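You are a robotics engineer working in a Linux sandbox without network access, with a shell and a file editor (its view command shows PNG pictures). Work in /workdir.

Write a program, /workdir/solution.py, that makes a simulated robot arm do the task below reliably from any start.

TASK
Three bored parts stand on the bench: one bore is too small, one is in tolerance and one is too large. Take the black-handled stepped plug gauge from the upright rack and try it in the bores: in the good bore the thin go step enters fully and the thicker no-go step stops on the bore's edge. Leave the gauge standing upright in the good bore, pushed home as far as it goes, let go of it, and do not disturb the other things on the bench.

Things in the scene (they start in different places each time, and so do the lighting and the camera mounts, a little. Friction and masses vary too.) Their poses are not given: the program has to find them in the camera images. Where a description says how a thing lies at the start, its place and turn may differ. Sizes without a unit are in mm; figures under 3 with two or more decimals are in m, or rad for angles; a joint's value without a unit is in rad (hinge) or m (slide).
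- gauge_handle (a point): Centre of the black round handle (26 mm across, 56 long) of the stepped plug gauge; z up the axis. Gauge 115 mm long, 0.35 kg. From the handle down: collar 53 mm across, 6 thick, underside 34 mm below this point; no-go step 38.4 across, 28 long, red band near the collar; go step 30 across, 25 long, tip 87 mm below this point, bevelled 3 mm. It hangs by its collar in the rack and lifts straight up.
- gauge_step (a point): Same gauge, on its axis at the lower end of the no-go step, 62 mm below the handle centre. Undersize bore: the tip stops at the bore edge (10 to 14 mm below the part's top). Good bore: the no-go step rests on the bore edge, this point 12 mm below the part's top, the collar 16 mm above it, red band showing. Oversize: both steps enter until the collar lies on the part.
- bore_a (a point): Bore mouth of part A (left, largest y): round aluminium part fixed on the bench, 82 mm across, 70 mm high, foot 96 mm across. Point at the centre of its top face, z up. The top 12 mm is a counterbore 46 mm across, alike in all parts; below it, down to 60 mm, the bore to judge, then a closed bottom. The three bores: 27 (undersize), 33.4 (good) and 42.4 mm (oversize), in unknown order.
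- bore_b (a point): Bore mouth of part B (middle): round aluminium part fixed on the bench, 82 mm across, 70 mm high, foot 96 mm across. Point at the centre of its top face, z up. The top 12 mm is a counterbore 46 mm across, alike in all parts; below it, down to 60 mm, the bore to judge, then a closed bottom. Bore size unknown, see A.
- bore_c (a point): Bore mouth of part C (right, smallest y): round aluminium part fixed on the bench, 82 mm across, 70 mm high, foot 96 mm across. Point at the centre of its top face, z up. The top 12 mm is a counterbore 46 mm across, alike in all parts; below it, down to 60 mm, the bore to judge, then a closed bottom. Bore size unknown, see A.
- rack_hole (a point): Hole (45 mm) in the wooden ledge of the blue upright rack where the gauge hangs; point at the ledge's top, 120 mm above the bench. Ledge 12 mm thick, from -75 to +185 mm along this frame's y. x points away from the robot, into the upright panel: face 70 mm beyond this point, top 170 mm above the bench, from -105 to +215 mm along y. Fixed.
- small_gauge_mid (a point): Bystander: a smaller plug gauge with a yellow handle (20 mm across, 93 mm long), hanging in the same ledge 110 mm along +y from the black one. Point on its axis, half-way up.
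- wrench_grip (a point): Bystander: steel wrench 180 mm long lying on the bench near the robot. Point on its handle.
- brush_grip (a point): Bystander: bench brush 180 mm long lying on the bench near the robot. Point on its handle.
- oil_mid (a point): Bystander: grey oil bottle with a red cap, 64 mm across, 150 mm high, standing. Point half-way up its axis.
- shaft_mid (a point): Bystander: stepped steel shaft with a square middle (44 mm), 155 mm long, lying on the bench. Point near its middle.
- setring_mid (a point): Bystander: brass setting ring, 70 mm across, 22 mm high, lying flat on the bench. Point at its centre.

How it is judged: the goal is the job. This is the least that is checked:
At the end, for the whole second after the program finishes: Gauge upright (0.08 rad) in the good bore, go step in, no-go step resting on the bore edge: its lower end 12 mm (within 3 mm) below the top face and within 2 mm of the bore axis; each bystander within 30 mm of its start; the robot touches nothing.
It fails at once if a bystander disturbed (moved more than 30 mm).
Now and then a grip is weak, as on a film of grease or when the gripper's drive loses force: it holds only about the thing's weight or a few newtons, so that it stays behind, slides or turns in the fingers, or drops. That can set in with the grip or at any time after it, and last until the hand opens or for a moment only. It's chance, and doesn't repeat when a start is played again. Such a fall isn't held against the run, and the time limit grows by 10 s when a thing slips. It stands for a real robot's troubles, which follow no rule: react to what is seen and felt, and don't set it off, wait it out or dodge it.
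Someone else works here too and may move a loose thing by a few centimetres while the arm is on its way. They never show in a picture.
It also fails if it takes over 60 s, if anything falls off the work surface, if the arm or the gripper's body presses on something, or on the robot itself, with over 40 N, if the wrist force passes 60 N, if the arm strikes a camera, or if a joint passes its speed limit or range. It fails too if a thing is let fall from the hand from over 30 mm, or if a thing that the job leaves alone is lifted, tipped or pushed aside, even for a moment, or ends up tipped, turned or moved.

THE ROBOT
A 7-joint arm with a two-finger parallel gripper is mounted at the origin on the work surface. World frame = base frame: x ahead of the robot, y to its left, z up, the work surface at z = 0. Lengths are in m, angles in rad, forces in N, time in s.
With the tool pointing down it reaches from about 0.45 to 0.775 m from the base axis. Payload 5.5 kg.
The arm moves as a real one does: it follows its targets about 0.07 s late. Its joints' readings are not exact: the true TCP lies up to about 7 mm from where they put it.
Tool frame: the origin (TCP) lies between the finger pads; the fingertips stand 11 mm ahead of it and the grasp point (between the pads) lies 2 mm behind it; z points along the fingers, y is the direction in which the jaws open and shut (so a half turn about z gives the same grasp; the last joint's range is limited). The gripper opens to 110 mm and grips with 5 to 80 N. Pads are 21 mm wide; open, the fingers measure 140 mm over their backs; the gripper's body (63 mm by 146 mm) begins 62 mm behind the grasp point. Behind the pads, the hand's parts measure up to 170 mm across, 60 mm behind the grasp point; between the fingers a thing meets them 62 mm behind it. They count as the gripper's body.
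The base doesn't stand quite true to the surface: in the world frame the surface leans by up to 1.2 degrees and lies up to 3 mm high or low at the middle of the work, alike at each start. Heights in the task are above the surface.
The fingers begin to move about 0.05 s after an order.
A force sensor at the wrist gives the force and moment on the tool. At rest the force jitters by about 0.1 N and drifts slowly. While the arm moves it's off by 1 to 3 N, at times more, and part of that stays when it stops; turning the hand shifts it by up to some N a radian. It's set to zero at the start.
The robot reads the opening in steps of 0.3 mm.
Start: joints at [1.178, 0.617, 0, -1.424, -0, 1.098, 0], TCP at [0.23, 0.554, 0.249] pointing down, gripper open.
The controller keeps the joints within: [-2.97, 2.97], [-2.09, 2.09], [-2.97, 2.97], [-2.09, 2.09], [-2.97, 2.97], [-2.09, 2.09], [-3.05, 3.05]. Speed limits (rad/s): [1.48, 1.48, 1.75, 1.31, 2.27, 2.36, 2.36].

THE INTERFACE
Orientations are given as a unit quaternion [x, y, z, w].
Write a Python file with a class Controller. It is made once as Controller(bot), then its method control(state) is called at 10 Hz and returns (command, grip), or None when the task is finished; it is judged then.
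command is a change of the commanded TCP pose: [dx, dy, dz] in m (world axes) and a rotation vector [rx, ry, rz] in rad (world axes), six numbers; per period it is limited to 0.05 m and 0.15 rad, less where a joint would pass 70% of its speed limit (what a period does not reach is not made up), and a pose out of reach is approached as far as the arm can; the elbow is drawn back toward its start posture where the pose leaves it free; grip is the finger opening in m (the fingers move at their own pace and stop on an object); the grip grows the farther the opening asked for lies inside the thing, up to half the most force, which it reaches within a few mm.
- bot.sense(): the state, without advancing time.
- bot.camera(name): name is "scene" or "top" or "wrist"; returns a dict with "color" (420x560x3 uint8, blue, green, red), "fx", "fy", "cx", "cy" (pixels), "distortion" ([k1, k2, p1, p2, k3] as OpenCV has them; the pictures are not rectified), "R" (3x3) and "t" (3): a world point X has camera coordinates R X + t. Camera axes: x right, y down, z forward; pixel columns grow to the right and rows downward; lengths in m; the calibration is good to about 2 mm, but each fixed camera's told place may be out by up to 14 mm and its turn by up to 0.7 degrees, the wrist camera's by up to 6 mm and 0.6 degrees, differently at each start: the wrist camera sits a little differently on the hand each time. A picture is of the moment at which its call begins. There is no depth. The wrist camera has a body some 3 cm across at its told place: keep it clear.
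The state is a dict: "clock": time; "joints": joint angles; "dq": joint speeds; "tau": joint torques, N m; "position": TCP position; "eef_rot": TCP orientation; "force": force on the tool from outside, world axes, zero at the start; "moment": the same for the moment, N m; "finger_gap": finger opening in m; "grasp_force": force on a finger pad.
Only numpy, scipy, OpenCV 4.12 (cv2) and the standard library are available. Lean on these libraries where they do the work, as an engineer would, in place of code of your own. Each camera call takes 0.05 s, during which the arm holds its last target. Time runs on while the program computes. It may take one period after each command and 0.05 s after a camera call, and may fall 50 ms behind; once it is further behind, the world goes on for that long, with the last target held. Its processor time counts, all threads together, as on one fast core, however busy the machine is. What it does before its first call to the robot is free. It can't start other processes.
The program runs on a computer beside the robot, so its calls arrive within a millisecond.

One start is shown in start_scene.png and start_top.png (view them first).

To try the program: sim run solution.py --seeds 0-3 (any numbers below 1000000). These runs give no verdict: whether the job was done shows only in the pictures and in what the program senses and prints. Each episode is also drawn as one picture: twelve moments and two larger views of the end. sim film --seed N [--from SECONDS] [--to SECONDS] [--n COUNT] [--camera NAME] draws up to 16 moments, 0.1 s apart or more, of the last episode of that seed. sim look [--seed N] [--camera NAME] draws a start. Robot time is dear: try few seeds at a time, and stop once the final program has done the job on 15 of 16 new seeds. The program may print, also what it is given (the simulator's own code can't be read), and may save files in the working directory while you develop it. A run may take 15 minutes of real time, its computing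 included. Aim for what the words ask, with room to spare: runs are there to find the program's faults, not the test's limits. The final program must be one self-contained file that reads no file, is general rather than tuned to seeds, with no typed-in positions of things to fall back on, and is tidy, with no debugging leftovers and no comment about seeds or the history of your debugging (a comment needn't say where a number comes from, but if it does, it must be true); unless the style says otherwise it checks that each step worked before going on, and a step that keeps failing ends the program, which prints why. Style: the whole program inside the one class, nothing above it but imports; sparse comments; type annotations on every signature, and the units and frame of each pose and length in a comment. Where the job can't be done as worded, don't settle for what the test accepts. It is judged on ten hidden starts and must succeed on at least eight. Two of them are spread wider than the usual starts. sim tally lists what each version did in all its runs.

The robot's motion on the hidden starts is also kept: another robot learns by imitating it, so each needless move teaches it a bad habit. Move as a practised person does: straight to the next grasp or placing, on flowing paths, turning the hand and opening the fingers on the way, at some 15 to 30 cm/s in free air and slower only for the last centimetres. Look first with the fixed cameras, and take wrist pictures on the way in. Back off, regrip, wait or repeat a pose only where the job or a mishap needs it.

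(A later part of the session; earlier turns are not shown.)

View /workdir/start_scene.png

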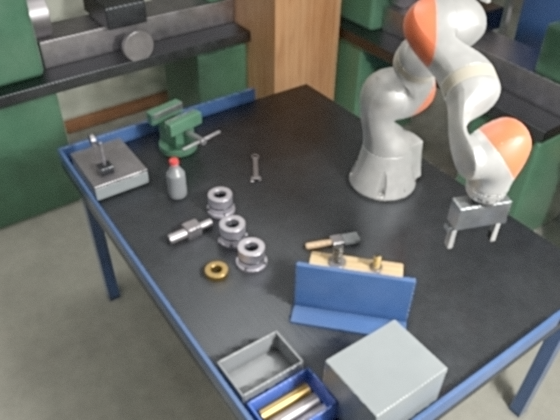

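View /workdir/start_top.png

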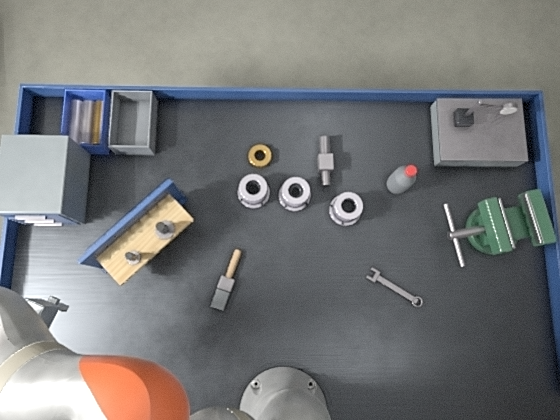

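```bash
cd /workdir; cp solution.py v1.py; cat > solution.py <<'E'
from collections.abc import Callable, Generator
from itertools import permutations
from types import SimpleNamespace
from typing import Any

import cv2
import numpy as np
from scipy.optimize import differential_evolution, least_squares
from scipy.spatial.transform import Rotation


class Controller:
    """Tries a stepped plug gauge in the likeliest bore first and leaves it in the good one.

    Lengths are in m, angles in rad and forces in N, in the world frame unless a comment says
    otherwise. The gauge's pose is `collar` (centre of the collar's top face) and `axis` (unit
    vector toward the handle).
    """

    Command = tuple[np.ndarray, float]
    Moves = Generator[Command, None, Any]
    Pose = tuple[np.ndarray, Rotation]  # TCP position (m) and orientation, world frame

    DT, LAG = 0.1, 0.066  # s
    SPEED, CLIMB, ACCEL = 0.27, 0.2, 0.7  # m/s across, m/s up or down, m/s^2
    UP = np.array([0.0, 0.0, 1.0])
    # Finger openings, m. LIGHT lets the handle slide before the wrist is overloaded.
    OPEN, SHUT, LIGHT, EMPTY = 0.062, 0.010, 0.0255, 0.021
    PART_TOP, LEDGE_TOP, PANEL_TOP, BOTTLE_TOP = 0.070, 0.120, 0.170, 0.150  # m above the bench
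    GRASP, TIP, COLLAR = 0.027, 0.059, 0.006  # m along the gauge from the collar's top face
    DEPTHS = np.array([0.0135, 0.037, 0.053])  # m, tip below the part's top: under, good, over
    # Radial patterns, (outer radius in m, relative level).
    PART_RINGS = ((0.023, -1), (0.041, 1), (0.046, 0))
    COLLAR_RINGS = ((0.0265, -1), (0.032, 1))
    # Spheres around the open hand, its camera and the wrist: x, y, z, radius in m, tool frame.
    HAND = np.array(
        [(0, y, z, 0.013) for y in (-0.039, 0.039) for z in (0.0, -0.025, -0.05)]
        + [(x, y, -0.08, 0.02) for x in (-0.018, 0.018) for y in (-0.068, -0.023, 0.023, 0.068)]
        + [(0, y, -0.12, 0.04) for y in (-0.045, 0.045)]
        + [(-0.074, -0.017, -0.127, 0.03), (0, 0, -0.18, 0.06), (0, 0, -0.273, 0.095)])
    # Points on the gauge's outline: height above the collar (m), radius (m), angle from the
    # side facing the camera (rad), and whether the edge there runs along the axis.
    OUTLINE = np.array(
        [(s, r, a, 0) for s, r, span, n in (
            (0.056, 0.0125, 3.0, 14), (0.0, 0.013, 1.2, 7), (0.0, 0.0262, 2.4, 32),
            (-0.006, 0.0265, 1.5, 12), (-0.034, 0.0192, 1.4, 10), (-0.056, 0.015, 1.4, 10))
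         for a in np.linspace(-span, span, n)]
        + [(s, r, a, 1) for low, high, r, n in (
            (0.005, 0.052, 0.013, 8), (-0.032, -0.009, 0.0192, 5), (-0.054, -0.037, 0.015, 4))
           for s in np.linspace(low, high, n) for a in (-1.5, 1.5)]).T

    def __init__(self, bot: Any) -> None:
        cv2.setNumThreads(1)
        self.bot = bot
        self.maps: dict[str, tuple] = {}
        self.mount = np.zeros(3)  # m, tool frame: the wrist camera's true place less its told one
        self.forces: list[np.ndarray] = []
        self.grip = self.OPEN
        self.velocity, self.spin = np.zeros(3), np.zeros(3)  # m/s and rad/s, as last commanded
        self.lean = 0.0  # rad about tool y, between the fingers and the gauge they hold
        self.script = self.job()

    def control(self, state: dict[str, Any]) -> Command | None:
        self.state = state
        self.tcp, self.hand = np.array(state["position"]), Rotation.from_quat(state["eef_rot"])
        self.forces.append(np.array(state["force"]))
        try:
            return next(self.script, None)
        except RuntimeError as why:
            print(f"Stopped: {why}.")
            return None

    # The job

    def job(self) -> Moves:
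        self.target, self.target_rot = self.tcp, self.hand  # the commanded TCP pose
        self.survey()
        self.calibrate(self.look("wrist"))
        yield from self.reach_rack()
        for _ in range(4):
            part = (yield from self.try_bores()) if (yield from self.grasp()) else None
            yield from self.let_go()
            if part is not None and (yield from self.withdraw(part)):
                print(f"The gauge stands in the good bore, part {part.name}.")
                return
            print("The gauge is not home and not in the hand: taking it again.")
            yield from self.search()
            yield from self.reach_again()
        raise RuntimeError("the gauge keeps slipping from the fingers")

    def reach_rack(self) -> Moves:
        surveyed, rot = self.rack.at, self.facing(self.rack.at)

        def goal() -> Controller.Pose:
            offset = self.tcp - self.rack.at
            if len(self.forces) % 3 == 0 and np.hypot(*offset[:2]) < 0.19 and offset[2] > 0.04:
                self.see_racked_collar(self.look("wrist"))
            return self.rack.at + (self.GRASP if self.rack.seen else 0.11) * self.UP, rot

        yield from self.travel(goal, self.tcp[2], slope=2.5)
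        if not self.rack.seen:
            raise RuntimeError("the wrist camera does not see the gauge in the rack")
        # Most of the top camera's error is common to everything it saw.
        for thing in (*self.parts, self.bottle):
            thing.at[:2] += (self.rack.at - surveyed)[:2]
        self.collar, self.axis = self.rack.at, self.UP

    def grasp(self) -> Moves:
        """Closes on the handle and returns whether the grip is firm."""
        self.grip = self.SHUT
        for _ in range(6):
            yield self.step(np.zeros(3))
            if self.state["grasp_force"] > 20:
                break
        if self.state["grasp_force"] <= 20 or not self.EMPTY < self.state["finger_gap"] < 0.03:
            return False
        # The gauge's pose in the tool frame; the jaws have centred it along y.
        self.held = self.hand.inv().apply(self.collar - self.tcp) * [1, 0, 1]
        self.held_axis = self.unit(self.hand.inv().apply(self.axis) * [1, 0, 1])
        self.slide = 0.0  # m, toward the gauge's tip since the grasp
        self.learn_handle(self.look("wrist"))
        return True

    def try_bores(self) -> Moves:
        """Returns the part in which the gauge is seated, or None if it must be taken again."""
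        inside = [p for p in self.parts
                  if np.hypot(*(p.at - self.collar)[:2]) < 0.006 and self.axis[2] > 0.99]
        for _ in range(6):
            part = inside.pop() if inside else None
            if part is None:
                part = self.likeliest()
                if not (yield from self.carry(part)):
                    return None
            # Slowly past the bore's edge, more slowly onto the seat, then a little beyond it.
            seat = part.at[2] - self.DEPTHS[1]
            yield from self.lower(seat + 0.006, 0.045)
            if self.tip()[2] < seat + 0.008:
                yield from self.lower(seat - 0.008, 0.02)
            if not self.see_slide(self.look("wrist")):
                return None
            depth = part.at[2] - self.tip()[2]
            if abs(depth - self.DEPTHS[1]) < 0.0055:
                return part
            stopped = depth < self.DEPTHS[1]
            part.votes += [0, -2.3, -4] if stopped else [-9, -5, 0]
            print(f"Part {part.name}: the {'go step stops' if stopped else 'no-go step enters'}.")
        raise RuntimeError("the gauge seats in none of the bores")

    def likeliest(self) -> SimpleNamespace:
        order = max(permutations(self.parts),
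                    key=lambda parts: sum(p.votes[size] for size, p in enumerate(parts)))
        return order[1]

    def carry(self, part: SimpleNamespace) -> Moves:
        """Brings the tip just over a part's bore and returns whether the gauge is still held."""
        self.grip = self.SHUT
        start, start_rot, start_tip, start_slide = self.target, self.target_rot, self.tip(), self.slide
        rot = self.plan_placing(part)
        sweep = 0.04 if self.axis[2] > 0.95 and not self.lean else 0.13  # m, room the gauge needs
        length = self.GRASP + self.TIP
        free = self.tallest(start, start, sweep) + length - 0.005
        cruise = self.tallest(start, part.at, sweep) + length + 0.018
        lifting, weak, first = True, False, len(self.forces)

        def goal() -> Controller.Pose | None:
            nonlocal lifting, weak
            if self.state["finger_gap"] < self.EMPTY:
                return None
            if (len(self.forces) - first) % (2 if self.slide > 0.002 else 3) == 0 < len(self.forces) - first:
                view = self.look("wrist")
                self.see_slide(view)
                self.see_part(view, part)
            if lifting and len(self.forces) > first + 2:
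                weak = self.slide - start_slide > 0.004 or self.state["grasp_force"] < 12
                if weak and not self.lean:
                    return None
            lifting = lifting and self.target[2] < free + self.slide
            if lifting:
                return np.array([*start[:2], cruise + self.slide]), start_rot
            standoff = 0.007 if part.seen else 0.07
            return part.at + standoff * self.UP - rot.apply(self.held_tip()), rot

        arrived = yield from self.travel(goal, lambda: cruise + self.slide, slope=1.2)
        if arrived and not part.seen:
            raise RuntimeError(f"the wrist camera does not see part {part.name}")
        if not arrived:
            yield from self.halt()
            if weak and self.see_slide(self.look("wrist")):
                yield from self.lower(start_tip[2] + 0.008, 0.06)
                yield from self.lower(start_tip[2], 0.02)
        return arrived

    def lower(self, level: float, speed: float) -> Moves:
        """Lowers the tip, at speed (m/s), until it is at level (world z, m) or stops on something."""
        self.grip = self.LIGHT
        rest = np.median(self.forces[-8:], axis=0)
        pressed = 0
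        for _ in range(60):
            push = self.forces[-1] - rest
            left = self.tip()[2] + (self.target - self.tcp)[2] - level
            pressed = pressed + 1 if push[2] > 6 else 0
            sideways = np.hypot(*push[:2])
            guided = sideways > 3 + 0.25 * max(push[2], 0)
            if left < 0.001 or pressed >= (6 if guided else 2):
                return
            # Give way to a sideways push, so that the bevel leads the tip into the bore.
            give = push[:2] / sideways * min(0.0007 * sideways, 0.008) if guided else (0, 0)
            yield self.step(np.array([*give, 0 if pressed else -min(speed, left / self.DT)]))

    def let_go(self) -> Moves:
        self.grip = self.OPEN
        for _ in range(10):
            yield self.step(np.zeros(3))
            if self.state["finger_gap"] > 0.032:
                return
        raise RuntimeError("the fingers do not open")

    def withdraw(self, part: SimpleNamespace) -> Moves:
        """Rises clear of the handle and returns whether the gauge is seen seated in the part."""
        above, rot = self.target + 0.065 * self.UP, self.target_rot
        yield from self.travel(lambda: (above, rot))
        score, collar, axis = self.fit_standing(self.look("wrist"), part)
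        depth = part.at[2] - collar[2] + self.TIP
        return score > 0.25 and abs(depth - self.DEPTHS[1]) < 0.008 and axis[2] > 0.99

    # Taking the gauge again after a slip

    def search(self) -> Moves:
        """Finds the gauge with the wrist camera, from where the hand is if it can."""
        here = np.array([*self.target[:2], 0.27])
        bearing = np.arctan2(here[1], here[0])
        lookouts = [None, here] + [
            np.array([radius * np.cos(bearing + turn), radius * np.sin(bearing + turn), 0.27])
            for radius, turn in ((0.43, 0.0), (0.43, -0.5), (0.65, -0.4), (0.65, 0.3), (0.43, 0.5))]
        for spot in lookouts:
            if spot is not None:
                yield from self.fly(spot, self.facing(spot))
            self.last_view = view = self.look("wrist")
            for part in self.parts:
                self.see_part(view, part)
            fits = [self.fit_standing(view, seat) for seat in (self.rack, *self.parts)]
            if spot is not None:
                fits += [self.fit_fallen(view, ray) for ray in self.red_rays(view)]
            score, self.collar, self.axis = max(fits, key=lambda fit: fit[0])
            if score > 0.28:
                return
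        raise RuntimeError("the gauge was dropped and is nowhere in sight")

    def reach_again(self) -> Moves:
        """Brings the open fingers round the handle, however the gauge stands or lies."""
        for _ in range(3):
            rot = self.plan_grasp()
            handle = self.collar + self.GRASP * self.axis
            near = np.linalg.norm(handle - self.target) < 0.06
            if not (near and (rot * self.target_rot.inv()).magnitude() < 0.2):
                yield from self.fly(handle + 0.055 * self.UP, rot)
            view = self.look("wrist")
            score, collar, axis = self.fit_again(view)
            if score < 0.22:
                yield from self.search()
                continue
            moved = np.linalg.norm(collar - self.collar) > 0.012 or axis @ self.axis < 0.98
            if not moved:
                rot = Rotation.align_vectors(axis, self.axis)[0] * rot
            self.collar, self.axis, self.last_view = collar, axis, view
            if not moved:
                yield from self.travel(lambda: (collar + self.GRASP * axis, rot), climb=0.08)
                return
        raise RuntimeError("the dropped gauge cannot be located well enough to grasp")

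    def plan_grasp(self) -> Rotation:
        """Chooses a hand orientation that suits both the gauge as it lies and the bore."""
        handle = self.collar + self.GRASP * self.axis
        tilt = Rotation.align_vectors(self.axis, self.UP)[0]
        options = []
        for lean in (0.0,) if self.axis[2] > 0.85 else (0.6, 0.8, 1.0, 1.2, 1.4, -0.8, -1.1, -1.4):
            # Spun about the gauge's axis, starting from level jaws if the gauge is lying.
            rots = tilt * self.hand_options(self.axis if lean else handle, lean)
            jaws = np.abs(rots.apply([0, 1, 0])[:, 2])
            cost = self.pose_cost(handle, rots) + 5 * jaws + abs(lean) + (lean < 0)
            for i in np.argsort(cost)[:3]:
                onward = self.best_placing(self.likeliest(), handle, rots[i], lean)[0]
                way = self.path_cost(self.target, self.target_rot, handle, rots[i])
                options.append((cost[i] + way + onward, lean, rots[i]))
        cost, self.lean, rot = min(options, key=lambda option: option[0])
        if cost > 25:
            raise RuntimeError("the dropped gauge lies where the hand cannot take it safely")
        return rot

    def plan_placing(self, part: SimpleNamespace) -> Rotation:
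        """The hand's orientation that holds the gauge upright over a part."""
        rot = self.facing(part.at)
        if self.lean:
            rot = self.best_placing(part, self.target, self.target_rot, self.lean)[1]
        return Rotation.align_vectors(self.UP, rot.apply(self.held_axis))[0] * rot

    def best_placing(self, part: SimpleNamespace, start: np.ndarray, start_rot: Rotation,
                     lean: float) -> tuple[float, Rotation]:
        seated = part.at + (self.GRASP + self.TIP - self.DEPTHS[1] - 0.008) * self.UP
        rots = self.hand_options(part.at, lean)
        cost = self.pose_cost(seated, rots) + 0.5 * (rots * start_rot.inv()).magnitude()
        return min(((cost[i] + self.path_cost(start, start_rot, seated, rots[i]), rots[i])
                    for i in np.argsort(cost)[:5]), key=lambda option: option[0])

    def hand_options(self, toward: np.ndarray, lean: float) -> Rotation:
        """Hand orientations all round an upright gauge."""
        spins = Rotation.from_euler("z", np.linspace(0, 2 * np.pi, 24, endpoint=False))
        return spins * self.facing(toward) * Rotation.from_euler("y", lean)

    def pose_cost(self, point: np.ndarray, rots: Rotation) -> np.ndarray:
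        """Penalty for nearing an obstacle or a joint's limit with the TCP at point."""
        centres = point + np.einsum("nij,kj->nki", rots.as_matrix(), self.HAND[:, :3])
        posts = self.obstacles()
        beside = np.linalg.norm(centres[:, :, None, :2] - posts[:, :2], axis=-1) - posts[:, 2]
        above = centres[:, :, None, 2] - posts[:, 3]
        room = np.hypot(np.maximum(beside, 0), np.maximum(above, 0)).min(2)
        room = (np.minimum(room, centres[..., 2] - self.bench(point)) - self.HAND[:, 3]).min(1)
        crowding = 100 * np.maximum(0.025 - room, 0) + 30 * (room < 0.003)
        return crowding + self.joint_cost(point, rots) + 0.3 * (rots * self.facing(point).inv()).magnitude()

    def path_cost(self, start: np.ndarray, start_rot: Rotation, end: np.ndarray,
                  end_rot: Rotation) -> float:
        share = np.linspace(0, 1, 14)[1:, None]
        rots = Rotation.from_rotvec(share * (end_rot * start_rot.inv()).as_rotvec()) * start_rot
        points = start + share * (end - start)
        points[:, 2] = 0.24
        return 0.5 * self.joint_cost(points, rots).max()

    @staticmethod
    def joint_cost(points: np.ndarray, rots: Rotation) -> np.ndarray:
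        """Penalty for joints near a limit or a straight wrist, with the elbow upright."""
        shoulder, upper, fore, tool = 0.36, 0.42, 0.40, 0.273  # m, link lengths
        x, y, z = (points - rots.apply([0, 0, tool]) - [0, 0, shoulder]).T
        bend = np.arccos(np.clip((x * x + y * y + z * z - upper**2 - fore**2) / (2 * upper * fore), -1, 1))
        pitch = np.arctan2(np.hypot(x, y), z) + np.arctan2(upper * np.sin(bend), fore + upper * np.cos(bend))
        wrist = (Rotation.from_euler("yz", np.column_stack([pitch, np.arctan2(y, x)])).inv() * rots).as_matrix()
        q5 = np.arctan2(wrist[:, 1, 2], wrist[:, 0, 2])
        q6 = np.arccos(np.clip(wrist[:, 2, 2], -1, 1))
        q7 = np.arctan2(wrist[:, 2, 1], -wrist[:, 2, 0])
        margin = np.min([3 * (2.09 - bend), bend - 0.4, 2.4 - np.abs(q5), q6 - 0.2, 2.05 - q6,
                         2.85 - np.abs(q7)], axis=0)
        return 8 * np.maximum(0.3 - margin, 0) + 40 * (margin < 0)

    # What is known of the bench and of the gauge in the hand

    def obstacles(self) -> np.ndarray:
        """Upright cylinders: x, y, radius and the top's z in m, world frame."""
        rack = [(0.075, y, 0.012, self.PANEL_TOP) for y in np.linspace(-0.1, 0.21, 17)]
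        rack += [(x, y, 0.025, self.LEDGE_TOP) for x in (-0.012, 0.035) for y in np.linspace(-0.058, 0.168, 9)]
        rack = np.array(rack + [(0.0, 0.11, 0.015, 0.175)])  # in the rack's frame, with the small gauge
        rack[:, :2] = self.rack.at[:2] + rack[:, :2] @ self.rack_axes
        rack[:, 3] += self.rack.at[2] - self.COLLAR - self.LEDGE_TOP
        parts = [(*p.at[:2], 0.043, p.at[2]) for p in self.parts]
        return np.vstack([rack, parts, (*self.bottle.at[:2], 0.05, self.BOTTLE_TOP)])

    def tallest(self, start: np.ndarray, end: np.ndarray, sweep: float) -> float:
        """World z (m) of the highest thing within sweep (m) of a straight way."""
        posts = self.obstacles()
        apart = np.linalg.norm(np.linspace(start, end, 40)[:, None, :2] - posts[:, :2], axis=-1).min(0)
        return posts[apart < posts[:, 2] + sweep, 3].max(initial=self.PART_TOP)

    def bench(self, point: np.ndarray) -> float:
        """World z (m) of the bench near a point."""
        return min(self.parts, key=lambda p: np.hypot(*(p.at - point)[:2])).at[2] - self.PART_TOP

    def held_tip(self) -> np.ndarray:
        """The gauge's tip, m, tool frame."""
        return self.held - (self.TIP + self.slide) * self.held_axis

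    def tip(self) -> np.ndarray:
        return self.tcp + self.hand.apply(self.held_tip())

    # Motion

    @staticmethod
    def unit(vector: np.ndarray) -> np.ndarray:
        return vector / np.maximum(np.linalg.norm(vector, axis=-1, keepdims=True), 1e-9)

    @staticmethod
    def facing(point: np.ndarray) -> Rotation:
        """Fingers down, camera on the side away from the base."""
        return Rotation.from_euler("yz", [np.pi, np.arctan2(point[1], point[0])])

    def step(self, velocity: np.ndarray, spin: np.ndarray | None = None) -> Command:
        self.velocity, self.spin = velocity, np.zeros(3) if spin is None else spin
        self.target = self.target + self.velocity * self.DT
        self.target_rot = Rotation.from_rotvec(self.spin * self.DT) * self.target_rot
        return np.concatenate([self.velocity, self.spin]) * self.DT, self.grip

    def pursue(self, error: np.ndarray, velocity: np.ndarray, speed: float, accel: float) -> np.ndarray:
        """The next velocity toward a goal, able to stop there within the limits."""
        distance, kick = np.linalg.norm(error), accel * self.DT
        pace = min(speed, distance / self.DT, np.sqrt(kick**2 / 4 + 1.6 * accel * distance) - 0.4 * kick)
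        change = self.unit(error) * pace - velocity
        return velocity + self.unit(change) * min(np.linalg.norm(change), kick)

    def follow_arm(self) -> None:
        """Forgets the part of the last command that the arm's limits cut off."""
        missed = self.tcp - self.target + self.LAG * self.velocity
        if np.linalg.norm(missed) > 0.001 + 0.006 * np.linalg.norm(self.velocity):
            self.target = self.target + 0.8 * missed
        unturned = (self.hand * self.target_rot.inv()).as_rotvec() + self.LAG * self.spin
        if np.linalg.norm(unturned) > 0.006 + 0.01 * np.linalg.norm(self.spin):
            self.target_rot = Rotation.from_rotvec(0.8 * unturned) * self.target_rot

    def travel(self, goal: Callable[[], Pose | None], cruise: float | Callable[[], float] = 0.0,
               slope: float = 2.5, climb: float = CLIMB) -> Moves:
        """Flows to a goal that may shift, at height cruise (world z, m) and then down a slope.

        Returns False if the goal is called off.
        """
        for _ in range(120):
            if np.linalg.norm(self.forces[-1]) > 40:
                raise RuntimeError("the hand ran into something")
            self.follow_arm()
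            if (pose := goal()) is None:
                return False
            point, rot = pose
            error, turn = point - self.target, (rot * self.target_rot.inv()).as_rotvec()
            away, angle = np.hypot(*error[:2]), np.linalg.norm(turn)
            if np.linalg.norm(error) < 0.0007 and angle < 0.005:
                return True
            height = cruise() if callable(cruise) else cruise
            error[2] += np.clip(slope * (away + 0.15 * angle - 0.002), 0, max(height - point[2], 0))
            across = self.pursue(error[:2], self.velocity[:2], self.SPEED, self.ACCEL)
            rise = self.pursue(error[2:], self.velocity[2:], climb, self.ACCEL)
            rate = np.clip(1.25 * angle * self.SPEED / max(away, 0.01), 0.1, 0.8)
            yield self.step(np.concatenate([across, rise]), self.pursue(turn, self.spin, rate, 2.5))
        raise RuntimeError("the arm cannot reach its goal")

    def fly(self, point: np.ndarray, rot: Rotation) -> Moves:
        """Takes the empty hand to a pose, above everything on the way."""
        start, start_rot, cruise = self.target, self.target_rot, self.PANEL_TOP + 0.08

        def goal() -> Controller.Pose:
            nonlocal rising
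            rising = rising and self.target[2] < cruise - 0.05
            return (np.array([*start[:2], cruise]), start_rot) if rising else (point, rot)

        rising = True
        yield from self.travel(goal, cruise)
        yield self.step(np.zeros(3))

    def halt(self) -> Moves:
        while np.linalg.norm(self.velocity) + np.linalg.norm(self.spin) > 1e-6:
            yield self.step(self.pursue(np.zeros(3), self.velocity, 0, 2 * self.ACCEL),
                            self.pursue(np.zeros(3), self.spin, 0, 5.0))

    # Cameras

    def look(self, name: str) -> SimpleNamespace:
        """An undistorted picture, the camera's place `eye` and the TCP pose at that moment."""
        state, shot = self.bot.sense(), self.bot.camera(name)
        K = np.array([[shot["fx"], 0, shot["cx"]], [0, shot["fy"], shot["cy"]], [0, 0, 1]])
        if name not in self.maps:
            self.maps[name] = cv2.initUndistortRectifyMap(
                K, np.array(shot["distortion"], float), None, K, shot["color"].shape[1::-1], cv2.CV_32FC1)
        R, hand = np.array(shot["R"]), Rotation.from_quat(state["eef_rot"]).as_matrix()
        return SimpleNamespace(
            image=cv2.remap(shot["color"], *self.maps[name], cv2.INTER_LINEAR), KR=K @ R,
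            eye=-R.T @ shot["t"] + (hand @ self.mount if name == "wrist" else 0),
            tcp=np.array(state["position"]), hand=hand, gap=state["finger_gap"])

    @staticmethod
    def project(view: SimpleNamespace, points: np.ndarray) -> np.ndarray:
        rays = (points - view.eye) @ view.KR.T
        return rays[..., :2] / np.maximum(rays[..., 2:], 1e-3)

    def sample(self, view: SimpleNamespace, image: np.ndarray, points: np.ndarray) -> np.ndarray:
        """The image's values at a grid of world points."""
        return cv2.remap(image, self.project(view, points).astype(np.float32), None, cv2.INTER_LINEAR)

    def in_sight(self, view: SimpleNamespace, point: np.ndarray) -> bool:
        u, v = self.project(view, point)
        return 0 < u < view.image.shape[1] and 0 < v < 0.86 * view.image.shape[0]

    @staticmethod
    def plan_view(view: SimpleNamespace, centre: np.ndarray, half: int, res: float) -> np.ndarray:
        """The level plane through centre, at res m per pixel: columns along x, rows along y."""
        corner = centre - [half * res, half * res, 0] - view.eye
        H = view.KR @ np.column_stack([[res, 0, 0], [0, res, 0], corner])
        return cv2.warpPerspective(view.image, H, (2 * half + 1,) * 2,
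                                   flags=cv2.INTER_LINEAR | cv2.WARP_INVERSE_MAP)

    @staticmethod
    def whiteness(image: np.ndarray) -> np.ndarray:
        blue, green, red = cv2.split(image)
        return cv2.min(cv2.min(blue, green), red).astype(np.float32)

    @staticmethod
    def warmth(image: np.ndarray) -> np.ndarray:
        blue, _, red = cv2.split(image.astype(np.float32))
        return 128 + 200 * (red - blue) / (red + blue + 20)

    @staticmethod
    def red_blobs(image: np.ndarray) -> list[np.ndarray]:
        """Pixel centres of the red patches, largest first."""
        blue, green, red = cv2.split(cv2.GaussianBlur(image, (0, 0), 1).astype(np.float32))
        mask = (red - np.maximum(blue, green) > 0.12 * red + 4) & (green - blue < 0.25 * (red - green))
        _, _, stats, centres = cv2.connectedComponentsWithStats(mask.astype(np.uint8))
        areas = stats[:, cv2.CC_STAT_AREA]
        return [centres[i] for i in np.argsort(-areas) if i and 12 < areas[i] < 2500]

    @staticmethod
    def log_grey(image: np.ndarray) -> np.ndarray:
        return np.log(cv2.cvtColor(image, cv2.COLOR_BGR2GRAY).astype(np.float32) + 20)

    def calibrate(self, view: SimpleNamespace) -> None:
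        """Finds the wrist camera's place on the hand from the fingers' backs and tips."""
        grey = cv2.GaussianBlur(view.image.mean(2, dtype=np.float32), (0, 0), 1)
        across, down = cv2.Sobel(grey, -1, 1, 0), cv2.Sobel(grey, -1, 0, 1)
        edges = []  # ends in m, tool frame, on the fingers' faces toward the camera
        for side in (-1, 1):
            inner, outer, back = side * (view.gap / 2 + np.array([0.005, 0.013, 0.015]))
            edges += [(across, (-0.0105, back, 0.009), (-0.0105, back, -0.03)),
                      (down, (-0.0105, inner, 0.011), (-0.0105, outer, 0.011))]
        for spacing, n in ((0.001, 8), (0.00025, 4)):
            shifts = self.mount + np.mgrid[(slice(-n, n + 1),) * 3].reshape(3, -1).T * spacing
            score = 0
            for gradient, a, b in edges:
                points = view.tcp + (np.linspace(a, b, 8) - shifts[:, None]) @ view.hand.T
                score += np.sqrt(np.abs(self.sample(view, gradient, points).mean(1)))
            self.mount = shifts[np.argmax(score)]

    # The top camera's survey

    def survey(self) -> None:
        view, half, res = self.look("top"), 300, 0.002
        middle = np.array([0.65, 0.0])  # m, centre of the area searched

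        def plane(z: float) -> np.ndarray:
            return self.plan_view(view, np.array([*middle, z]), half, res)

        def place(pixel: Any, z: float) -> np.ndarray:
            return np.array([*(middle + (np.array(pixel) - half) * res), z])

        score = self.ring_score(self.whiteness(plane(self.PART_TOP)), res, self.PART_RINGS)
        spots = []
        for _ in range(3):
            _, best, _, pixel = cv2.minMaxLoc(score)
            if best < 0.6:
                raise RuntimeError("the top camera does not see three bored parts")
            cv2.circle(score, pixel, 35, -1.0, -1)
            spots.append(place(np.add(pixel, half - len(score) // 2), self.PART_TOP))
        self.parts = [self.track(name, at) for name, at in zip("ABC", sorted(spots, key=lambda at: -at[1]))]
        for rank, part in enumerate(sorted(self.parts, key=lambda p: -self.shoulder(view, p.at))):
            part.votes = -1.5 * np.abs(np.arange(3) - rank)  # log odds of under, good, over

        hsv = cv2.cvtColor(cv2.GaussianBlur(plane(self.LEDGE_TOP), (0, 0), 1), cv2.COLOR_BGR2HSV)
        wood = cv2.inRange(hsv, (11, 40, 70), (35, 170, 255))
        cv2.fillPoly(wood, cv2.findContours(wood, cv2.RETR_EXTERNAL, cv2.CHAIN_APPROX_SIMPLE)[0], 255)
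        wood = cv2.morphologyEx(wood, cv2.MORPH_OPEN, cv2.getStructuringElement(cv2.MORPH_ELLIPSE, (15, 15)))
        boxes = map(cv2.minAreaRect, cv2.findContours(wood, cv2.RETR_EXTERNAL, cv2.CHAIN_APPROX_SIMPLE)[0])
        ledges = [box for box in boxes if np.abs(np.sort(box[1]) * res - [0.104, 0.26]).max() < 0.035]
        if not ledges:
            raise RuntimeError("the top camera does not see the rack's ledge")
        pixel, (w, h), angle = ledges[0]
        at = place(pixel, self.LEDGE_TOP + self.COLLAR)
        angle = np.radians(angle if w < h else angle + 90)
        x = np.array([np.cos(angle), np.sin(angle)])
        x *= np.sign(x @ at[:2])
        self.rack_axes = np.array([x, [-x[1], x[0]]])  # the rack frame's x and y as rows
        at[:2] += [min(w, h) * res / 2 - 0.070, -0.055] @ self.rack_axes
        self.rack = self.track("rack", at)

        caps = [place(pixel, self.BOTTLE_TOP) for pixel in self.red_blobs(plane(self.BOTTLE_TOP))]
        caps = [cap for cap in caps if cap[0] > 0.35]
        self.bottle = self.track("bottle", caps[0] if caps else np.full(3, 10.0))

    def shoulder(self, view: SimpleNamespace, at: np.ndarray) -> float:
        """How much lit shoulder shows in a part's counterbore: the more, the smaller its bore."""
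        white = self.whiteness(view.image)
        fitted = self.fit_rims(view, white, at, ((0.023, 1), (0.041, -1)))
        at = at if fitted is None else fitted
        far = np.arctan2(*(at - view.eye)[1::-1])
        spokes = self.spokes(far + np.linspace(-1.2, 1.2, 15), np.array([0.006, 0.01, 0.014, 0.0165]))
        return self.sample(view, white, at - 0.012 * self.UP + spokes).mean(0) @ [-1, -1, 1, 1]

    # Round things in the wrist pictures

    @staticmethod
    def track(name: str, at: np.ndarray) -> SimpleNamespace:
        """A place `at` (m, world frame) with its information matrix."""
        return SimpleNamespace(name=name, at=at, info=np.diag(np.array([0.03, 0.03, 0.008]) ** -2.0), seen=0)

    def update(self, track: SimpleNamespace, view: SimpleNamespace, at: np.ndarray) -> None:
        """Blends in a sighting, trusting its bearing more than its range."""
        ray = at - view.eye
        along = np.outer(ray, ray) / (ray @ ray)
        info = (along / 0.015**2 + (np.eye(3) - along) / 0.003**2) / (ray @ ray)
        track.info = 0.7 * track.info + info
        track.at = track.at + np.linalg.solve(track.info, info @ (at - track.at))
        track.seen += 1

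    def see_racked_collar(self, view: SimpleNamespace) -> None:
        guess, score = self.match(view, self.warmth, self.rack.at, 0.045, self.COLLAR_RINGS)
        at = self.fit_rims(view, self.warmth(view.image), guess, ((0.0261, 1),)) if score > 0.45 else None
        if at is not None and abs(at[2] - self.rack.at[2]) < 0.02:
            self.update(self.rack, view, at)

    def see_part(self, view: SimpleNamespace, part: SimpleNamespace) -> None:
        if not self.in_sight(view, part.at):
            return
        guess, score = self.match(view, self.whiteness, part.at, 0.01 if part.seen else 0.035, self.PART_RINGS)
        rims = ((0.023, 1), (0.041, -1))
        at = self.fit_rims(view, self.whiteness(view.image), guess, rims) if score > 0.55 else None
        if at is not None and abs(at[2] - part.at[2]) < 0.02:
            self.update(part, view, at)

    @staticmethod
    def spokes(angles: np.ndarray, radii: np.ndarray) -> np.ndarray:
        return np.column_stack([np.cos(angles), np.sin(angles), 0 * angles])[:, None] * radii[:, None]

    @staticmethod
    def ring_score(image: np.ndarray, res: float, rings: tuple) -> np.ndarray:
        n = int(rings[-1][0] / res) + 1
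        radius = np.hypot(*np.mgrid[-n:n + 1, -n:n + 1]) * res
        pattern = np.select([radius < r for r, _ in rings], [level for _, level in rings], rings[-1][1])
        return cv2.matchTemplate(image, pattern.astype(np.float32), cv2.TM_CCOEFF_NORMED)

    def match(self, view: SimpleNamespace, feature: Callable[[np.ndarray], np.ndarray],
              guess: np.ndarray, reach: float, rings: tuple) -> tuple[np.ndarray, float]:
        """The best place for a level ring pattern within reach (m) of guess, and its score."""
        res = 0.001
        patch = self.plan_view(view, guess, int((rings[-1][0] + reach) / res), res)
        score = self.ring_score(feature(patch), res, rings)
        _, best, _, pixel = cv2.minMaxLoc(score)
        return guess + [*((np.array(pixel) - len(score) // 2) * res), 0], best

    def fit_rims(self, view: SimpleNamespace, image: np.ndarray, centre: np.ndarray,
                 rims: tuple) -> np.ndarray | None:
        """The centre of level circles given as (radius in m, sign of the outward contrast)."""
        angles = np.linspace(0, 2 * np.pi, 72, endpoint=False)
        for reach in (0.005, 0.003):
            points, radii = [], []
            for radius, sign in rims:
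                spokes = self.spokes(angles, radius + np.arange(-reach, reach, 0.00025))
                profile = self.sample(view, image, centre + spokes)
                slope = sign * cv2.Sobel(cv2.GaussianBlur(profile, (7, 1), 1.5), -1, 1, 0, ksize=1)[:, 4:-4]
                strength = slope.max(1)
                clear = (strength > max(1, 0.35 * np.percentile(strength, 80))) & (profile.min(1) > 0)
                points += list(spokes[clear, 4 + slope.argmax(1)[clear], :2])
                radii += [radius] * clear.sum()
            if len(points) < 25 * len(rims):
                return None
            points, radii = np.array(points), np.array(radii)
            fit = least_squares(lambda p: np.linalg.norm(points - p[:2], axis=1) - radii * (1 + p[2]),
                                np.zeros(3), loss="cauchy", f_scale=0.0005, x_scale=[1, 1, 30],
                                gtol=1e-10, max_nfev=20)
            # The circles' apparent size gives their range.
            centre = view.eye + (centre + [*fit.x[:2], 0] - view.eye) / (1 + fit.x[2])
        return centre if (np.abs(fit.fun) < 0.0007).sum() > 0.45 * len(angles) * len(rims) else None

    # The gauge in the wrist pictures

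    def learn_handle(self, view: SimpleNamespace) -> None:
        """Remembers how the ribbed handle and the collar look in the fingers."""
        eye = view.hand.T @ (view.eye - view.tcp) - self.held
        near = self.unit(eye - (eye @ self.held_axis) * self.held_axis)
        angles = np.linspace(-0.9, 0.9, 9)[:, None]
        outward = np.cos(angles) * near + np.sin(angles) * np.cross(self.held_axis, near)
        collar = np.arange(0.013, 0.0275, 0.0003)[:, None, None] * outward
        handle = np.arange(0, 0.056, 0.0006)[:, None, None] * self.held_axis + 0.013 * outward
        self.skin = self.held + np.vstack([collar, handle]).reshape(-1, 3)  # m, tool frame
        self.skin_look = self.skin_texture(view, np.zeros(1))[0]

    def skin_texture(self, view: SimpleNamespace, slides: np.ndarray) -> np.ndarray:
        grey = self.log_grey(view.image)
        detail = cv2.GaussianBlur(grey, (0, 0), 1) - cv2.GaussianBlur(grey, (0, 0), 2.5)
        detail /= np.sqrt(cv2.GaussianBlur(detail * detail, (0, 0), 4) + 1e-4)
        points = self.skin - slides[:, None, None] * self.held_axis
        return self.unit(self.sample(view, detail, view.tcp + points @ view.hand.T))

    def see_slide(self, view: SimpleNamespace) -> bool:
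        """Measures how far the gauge has slid and returns whether it is seen in the fingers."""
        slides = np.arange(-0.016, 0.036, 0.0005)
        textures = self.skin_texture(view, slides)
        scores = textures @ self.unit(self.skin_look)
        best = scores.argmax()
        if scores[best] < 0.3 or view.gap < self.EMPTY:
            return False
        self.slide = slides[best]
        self.skin_look = 0.75 * self.skin_look + 0.25 * textures[best]
        return True

    def outline_score(self, view: SimpleNamespace, edges: np.ndarray, collars: np.ndarray,
                      axes: np.ndarray) -> np.ndarray:
        """For each gauge pose, how well the picture's edges run along its outline."""
        height, radius, angle, straight = self.OUTLINE
        eye = view.eye - collars
        eye_height = (eye * axes).sum(1, keepdims=True)
        near = eye - eye_height * axes
        eye_out = np.linalg.norm(near, axis=1, keepdims=True)
        frames = np.stack([near / eye_out, np.cross(axes, near / eye_out), axes], axis=1)
        x, y = radius * np.cos(angle), radius * np.sin(angle)
        points = collars[:, None] + np.column_stack([x, y, height]) @ frames
        tangents = np.where(straight[:, None], self.UP, np.column_stack([-y, x, 0 * x]) / radius[:, None])
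        share = (-self.COLLAR / 2 - height) / (eye_height - height)
        hidden = (share > 0) & (np.hypot(x + share * (eye_out - x), y * (1 - share)) < 0.0245)
        run = self.unit(self.project(view, points + 0.001 * tangents @ frames) - self.project(view, points))
        found = self.sample(view, edges, points)
        agree = found[..., 0] * (run[..., 1] ** 2 - run[..., 0] ** 2) - found[..., 1] * 2 * run.prod(-1)
        return (agree * ~hidden).mean(1)

    def fit_gauge(self, views: list[SimpleNamespace], poses: Callable[[np.ndarray], tuple],
                  bounds: list[tuple[float, float]], effort: int) -> tuple[float, np.ndarray, np.ndarray]:
        """Score, collar and axis of the best of the gauge poses within the parameters' bounds."""
        maps = []
        for view in views:
            grey = cv2.GaussianBlur(self.log_grey(view.image), (0, 0), 1.2)
            gx, gy = cv2.Sobel(grey, -1, 1, 0), cv2.Sobel(grey, -1, 0, 1)
            maps.append(np.dstack([gx * gx - gy * gy, 2 * gx * gy]) / (gx * gx + gy * gy + 0.06)[..., None])
        best = differential_evolution(
            lambda p: -np.mean([self.outline_score(v, m, *poses(p.T)) for v, m in zip(views, maps)], axis=0),
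            bounds, popsize=effort, maxiter=45, tol=0, polish=False, vectorized=True,
            updating="deferred", rng=0)
        collars, axes = poses(best.x[None])
        return -best.fun, collars[0], axes[0]

    def fit_standing(self, view: SimpleNamespace, seat: SimpleNamespace) -> tuple[float, np.ndarray, np.ndarray]:
        """Fits the gauge standing in the rack or in a part."""
        if not self.in_sight(view, seat.at):
            return 0.0, seat.at, self.UP
        heights = (-0.004, 0.004) if seat is self.rack else (0.002, 0.05)
        return self.fit_gauge(
            [view], lambda p: (seat.at + p[:, :3], self.unit(np.column_stack([p[:, 3:], np.ones(len(p))]))),
            [(-0.005, 0.005)] * 2 + [heights] + [(-0.04, 0.04)] * 2, 14)

    def red_rays(self, view: SimpleNamespace) -> list[np.ndarray]:
        """Rays, scaled to one metre of descent, to red patches that are not the bottle's cap."""
        rays = [np.linalg.solve(view.KR, [*pixel, 1]) for pixel in self.red_blobs(view.image)
                if pixel[1] < 0.86 * view.image.shape[0]]
        rays = [ray / -ray[2] for ray in rays]
        return [ray for ray in rays if np.linalg.norm(
            view.eye + ray * (view.eye[2] - self.BOTTLE_TOP) - self.bottle.at) > 0.03][:2]

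    def fit_fallen(self, view: SimpleNamespace, ray: np.ndarray) -> tuple[float, np.ndarray, np.ndarray]:
        """Fits the gauge to a red band: lying on the bench, or else in any pose above it."""
        def poses(p: np.ndarray) -> tuple[np.ndarray, np.ndarray]:
            z, yaw, pitch = p[:, 2:3], p[:, 3], p[:, 4]
            axes = np.column_stack([np.cos(pitch) * np.cos(yaw), np.cos(pitch) * np.sin(yaw), np.sin(pitch)])
            band = view.eye + ray * (view.eye[2] - z) - 0.015 * self.unit(ray) * -1
            return band + p[:, :3] * [1, 1, 0] + 0.011 * axes, axes

        bench = self.bench(view.eye + ray * view.eye[2])
        around, turn = [(-0.014, 0.014)] * 2, (-np.pi, np.pi)
        lying = self.fit_gauge([view], poses, around + [(bench + 0.03, bench + 0.044), turn, (0.2, 0.25)], 30)
        if lying[0] > 0.38:
            return lying
        propped = self.fit_gauge([view], poses, around + [(bench + 0.03, 0.17), turn, (-0.3, 1.57)], 70)
        return propped if propped[0] > lying[0] + 0.04 else lying

    def fit_again(self, view: SimpleNamespace) -> tuple[float, np.ndarray, np.ndarray]:
        """Refines the gauge's pose from a closer picture and the one before it."""
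        def poses(p: np.ndarray) -> tuple[np.ndarray, np.ndarray]:
            return self.collar + p[:, :3], self.unit(self.axis + p[:, 3:] @ tilts)

        tilts = Rotation.align_vectors(self.axis, self.UP)[0].as_matrix().T[:2]
        bounds = [(-0.014, 0.014)] * 3 + [(-0.2, 0.2)] * 2
        return self.fit_gauge([view, self.last_view], poses, bounds, 30)
E
cat > dbg_tail.py <<'E'

import pickle as _pk, time as _t
_Base = Controller
class Controller(_Base):
    def __init__(s, bot):
        super().__init__(bot); s.L=dict(views=[],ticks=[],notes=[],fits=[]); s.name=None
        np.set_printoptions(precision=4,suppress=True,linewidth=200)
    def note(s,*a):
        s.L['notes'].append('%.2f '%s.state['clock']+' '.join(map(str,a)))
    def look(s,name):
        v=super().look(name); s.L['views'].append((name,s.state['clock'],v))
        if s.name is None:
            s.name='data/run_%s%05d.pkl'%(TAG,int(abs(v.eye[0])*1e6)%100000); print(s.name)
        return v
    def update(s,t,v,at):
        super().update(t,v,at); s.note('see',t.name,at,'->',t.at)
    def see_slide(s,v):
        r=super().see_slide(v); s.note('slide',r,round(s.slide*1e3,1)); return r
    def fit_gauge(s,views,*a):
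        r=super().fit_gauge(views,*a); s.note('fit',len(views),round(r[0],3),r[1],r[2]); s.L['fits'].append((s.state['clock'],views[0],r)); return r
    def survey(s):
        super().survey(); s.note('survey',[(p.at.round(3).tolist(),'UGO'[p.votes.argmax()]) for p in s.parts],s.rack.at,s.bottle.at)
    def plan_grasp(s):
        r=super().plan_grasp(); s.note('plan',s.lean,r.as_matrix().T.round(2).tolist()); return r
    def lower(s,level,speed):
        yield from super().lower(level,speed); p=s.likeliest(); s.note('lowered',round(level,4),s.tip(),'depth',round(p.at[2]-s.tip()[2],4),'F',s.forces[-1].round(1))
    def control(s,st):
        try: r=super().control(st)
        except Exception:
            import traceback; print(traceback.format_exc()); r=None
        s.L['ticks'].append((st,s.target.copy(),s.grip))
        if r is None: _pk.dump(s.L,open(s.name,'wb'))
        return r
TAG='a'
E
cat solution.py dbg_tail.py > dev.py
cat > off.py <<'E'
import pickle,glob,numpy as np,time,re
from solution import Controller as C
np.set_printoptions(precision=3,suppress=True,linewidth=220)
for f in sorted(glob.glob('data/run_[0-9]*')):
    L=pickle.load(open(f,'rb'));c=C(None);v=L['views'][0][2];c.look=lambda n:v;t=time.time();c.survey();t=time.time()-t
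    print(f,''.join('UGO'[p.votes.argmax()] for p in c.parts),c.rack.at,c.bottle.at,round(t,2),[round(c.shoulder(v,p.at)) for p in c.parts])
    W=[v for n,t,v in L['views'] if n=='wrist'];top=c.rack.at
    for v in W[1:6]: c.see_racked_collar(v)
    for p in c.parts+[c.bottle]: p.at[:2]+=(c.rack.at-top)[:2]
    for v in W[2:-1]:
        for p in c.parts: c.see_part(v,p)
    for v in (W[4],W[-1]):
      for p in [c.rack]+c.parts:
        t=time.time();s,col,ax=c.fit_standing(v,p)
        if s: print('   ',p.name,p.seen,round(s,2),(col-p.at)*1e3,ax,round(time.time()-t,2))
      for r in c.red_rays(v): t=time.time();print('    red',c.fit_fallen(v,r),round(time.time()-t,2))
E
python off.py
```

```text
data/run_01012.pkl OUG [0.475 0.274 0.126] [ 0.729 -0.338  0.15 ] 0.11 [-38, 74, 19]
    rack 5 0.4 [0.842 1.711 1.194] [ 0.006 -0.015  1.   ] 0.11
    A 11 0.23 [-3.092 -3.391  2.001] [-0.012 -0.016  1.   ] 0.1
    B 10 0.23 [-0.649  4.716 41.33 ] [0.005 0.04  0.999] 0.09
    C 5 0.41 [ 2.332 -0.597 28.1  ] [ 0.028 -0.023  0.999] 0.08
data/run_04334.pkl GOU [0.507 0.174 0.126] [ 0.747 -0.358  0.15 ] 0.1 [9, -26, 73]
    rack 5 0.43 [-1.036  0.395 -2.531] [-0.015  0.016  1.   ] 0.08
    A 12 0.2 [-2.456 -2.609  2.044] [-0.005 -0.039  0.999] 0.08
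    rack 5 0.18 [-1.682 -3.623  3.163] [0.04  0.04  0.998] 0.08
    A 12 0.52 [ 0.411  0.166 24.839] [0.005 0.023 1.   ] 0.08
    B 4 0.22 [-3.278 -0.389  2.031] [ 0.033 -0.03   0.999] 0.08
data/run_09652.pkl GUO [0.459 0.232 0.126] [ 0.694 -0.326  0.15 ] 0.06 [39, 77, -39]
    rack 5 0.38 [0.826 0.69  0.28 ] [-0.006 -0.001  1.   ] 0.08
    A 11 0.18 [ 0.902 -1.754  2.02 ] [-0.032 -0.016  0.999] 0.09
    A 11 0.43 [ 0.318 -1.262 24.316] [0.013 0.033 0.999] 0.09
data/run_11430.pkl UGO [0.565 0.297 0.126] [ 0.739 -0.372  0.15 ] 0.06 [29, 3, -32]
    rack 5 0.45 [-0.614 -0.325 -0.936] [0.023 0.003 1.   ] 0.08
    A 7 0.14 [-2.604  3.667  2.079] [-0.005 -0.018  1.   ] 0.08
    B 5 0.38 [-0.835 -0.371 20.   ] [0.021 0.012 1.   ] 0.08
data/run_15350.pkl OGU [0.569 0.253 0.126] [ 0.671 -0.363  0.15 ] 0.05 [-31, 8, 72]
    rack 5 0.39 [ 1.372 -1.942 -3.187] [-0.032  0.04   0.999] 0.08
    A 12 0.2 [-2.353 -4.417  2.082] [0.025 0.04  0.999] 0.09
    A 12 0.3 [-2.169 -2.324  2.008] [0.027 0.009 1.   ] 0.08
    B 4 0.28 [-2.863 -3.438  2.028] [0.04  0.039 0.998] 0.08
    C 0 0.21 [4.996 4.677 3.087] [ 0.013 -0.033  0.999] 0.08
    red (np.float64(0.434972693049419), array([0.439, 0.242, 0.027]), array([-0.816,  0.298,  0.495])) 0.59
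data/run_68403.pkl UOG [0.612 0.264 0.126] [ 0.756 -0.391  0.15 ] 0.09 [59, -19, 39]
    rack 5 0.35 [ 1.862 -0.987  1.233] [-0.025  0.035  0.999] 0.08
    A 10 0.19 [-3.12  -3.8    2.007] [ 0.036 -0.038  0.999] 0.08
    C 5 0.44 [ 1.291 -1.68  28.756] [ 0.027 -0.     1.   ] 0.08
data/run_73706.pkl UOG [0.511 0.207 0.126] [ 0.732 -0.345  0.15 ] 0.05 [33, -37, 2]
    rack 5 0.44 [ 0.06  -0.924  0.227] [-0.024  0.016  1.   ] 0.08
    A 4 0.19 [ 4.379 -2.094  9.805] [-0.037  0.012  0.999] 0.08
    B 13 0.19 [ 0.526 -2.906  2.117] [-0.034 -0.028  0.999] 0.08
    B 13 0.18 [-4.106 -4.97   5.541] [0.039 0.04  0.998] 0.08
    C 5 0.46 [ 0.533  0.646 25.053] [ 0.008 -0.008  1.   ] 0.08
data/run_76403.pkl OUG [0.592 0.247 0.126] [ 0.713 -0.381  0.15 ] 0.06 [-15, 78, 17]
    rack 5 0.38 [-1.392 -0.043 -2.068] [0.014 0.019 1.   ] 0.08
    A 10 0.2 [ 0.099 -4.634  2.051] [-0.014  0.039  0.999] 0.08
    B 9 0.15 [-3.133 -2.474  2.341] [-0.006 -0.037  0.999] 0.09
    C 6 0.29 [-1.779  2.817  2.008] [-0.04  -0.018  0.999] 0.08
data/run_80548.pkl OUG [0.491 0.154 0.126] [ 0.712 -0.404  0.15 ] 0.09 [-23, 67, 36]
    rack 5 0.33 [-1.704 -0.728 -3.821] [0.036 0.016 0.999] 0.08
    A 11 0.25 [-2.329 -4.569  2.149] [0.028 0.04  0.999] 0.08
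    A 11 0.3 [-3.137  1.557  2.003] [-0.01   0.007  1.   ] 0.08
    B 3 0.33 [-3.328 -2.122  2.025] [0.027 0.025 0.999] 0.08
    red (np.float64(0.433734852429823), array([ 0.302, -0.231,  0.036]), array([0.822, 0.562, 0.092])) 0.62
data/run_87748.pkl OGU [0.62  0.229 0.126] [ 0.74  -0.344  0.15 ] 0.1 [-8, 10, 107]
    rack 5 0.42 [0.021 0.54  0.341] [0.01  0.031 0.999] 0.14
    A 11 0.19 [-2.803 -2.569  2.136] [ 0.04  -0.037  0.999] 0.14
    A 11 0.19 [2.905 3.029 2.065] [ 0.002 -0.018  1.   ] 0.14
    B 8 0.28 [-2.575  0.244  2.013] [-0.016  0.019  1.   ] 0.15
    C 1 0.2 [-3.027 -2.479  2.237] [ 0.004 -0.014  1.   ] 0.09
data/run_92240.pkl GUO [0.545 0.214 0.126] [ 0.719 -0.311  0.15 ] 0.06 [26, 52, -31]
    rack 5 0.36 [-0.19   0.186 -2.412] [-0.021 -0.029  0.999] 0.08
    A 13 0.24 [-3.302 -3.99   2.008] [0.012 0.03  0.999] 0.09
    A 13 0.4 [-2.194 -1.931 17.825] [-0.024  0.038  0.999] 0.09
    B 4 0.2 [-1.153 -3.985  2.155] [-0.012  0.019  1.   ] 0.09
data/run_93346.pkl UGO [0.655 0.197 0.126] [ 0.748 -0.36   0.15 ] 0.08 [44, 22, -28]
    rack 5 0.36 [-1.086  0.555 -2.423] [-0.007  0.018  1.   ] 0.13
    B 6 0.2 [-2.187 -2.559  2.039] [0.039 0.04  0.998] 0.13
    A 5 0.22 [3.014 3.574 2.021] [-0.039  0.013  0.999] 0.12
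    B 6 0.45 [ 0.976  2.322 21.836] [ 0.005 -0.012  1.   ] 0.1
```

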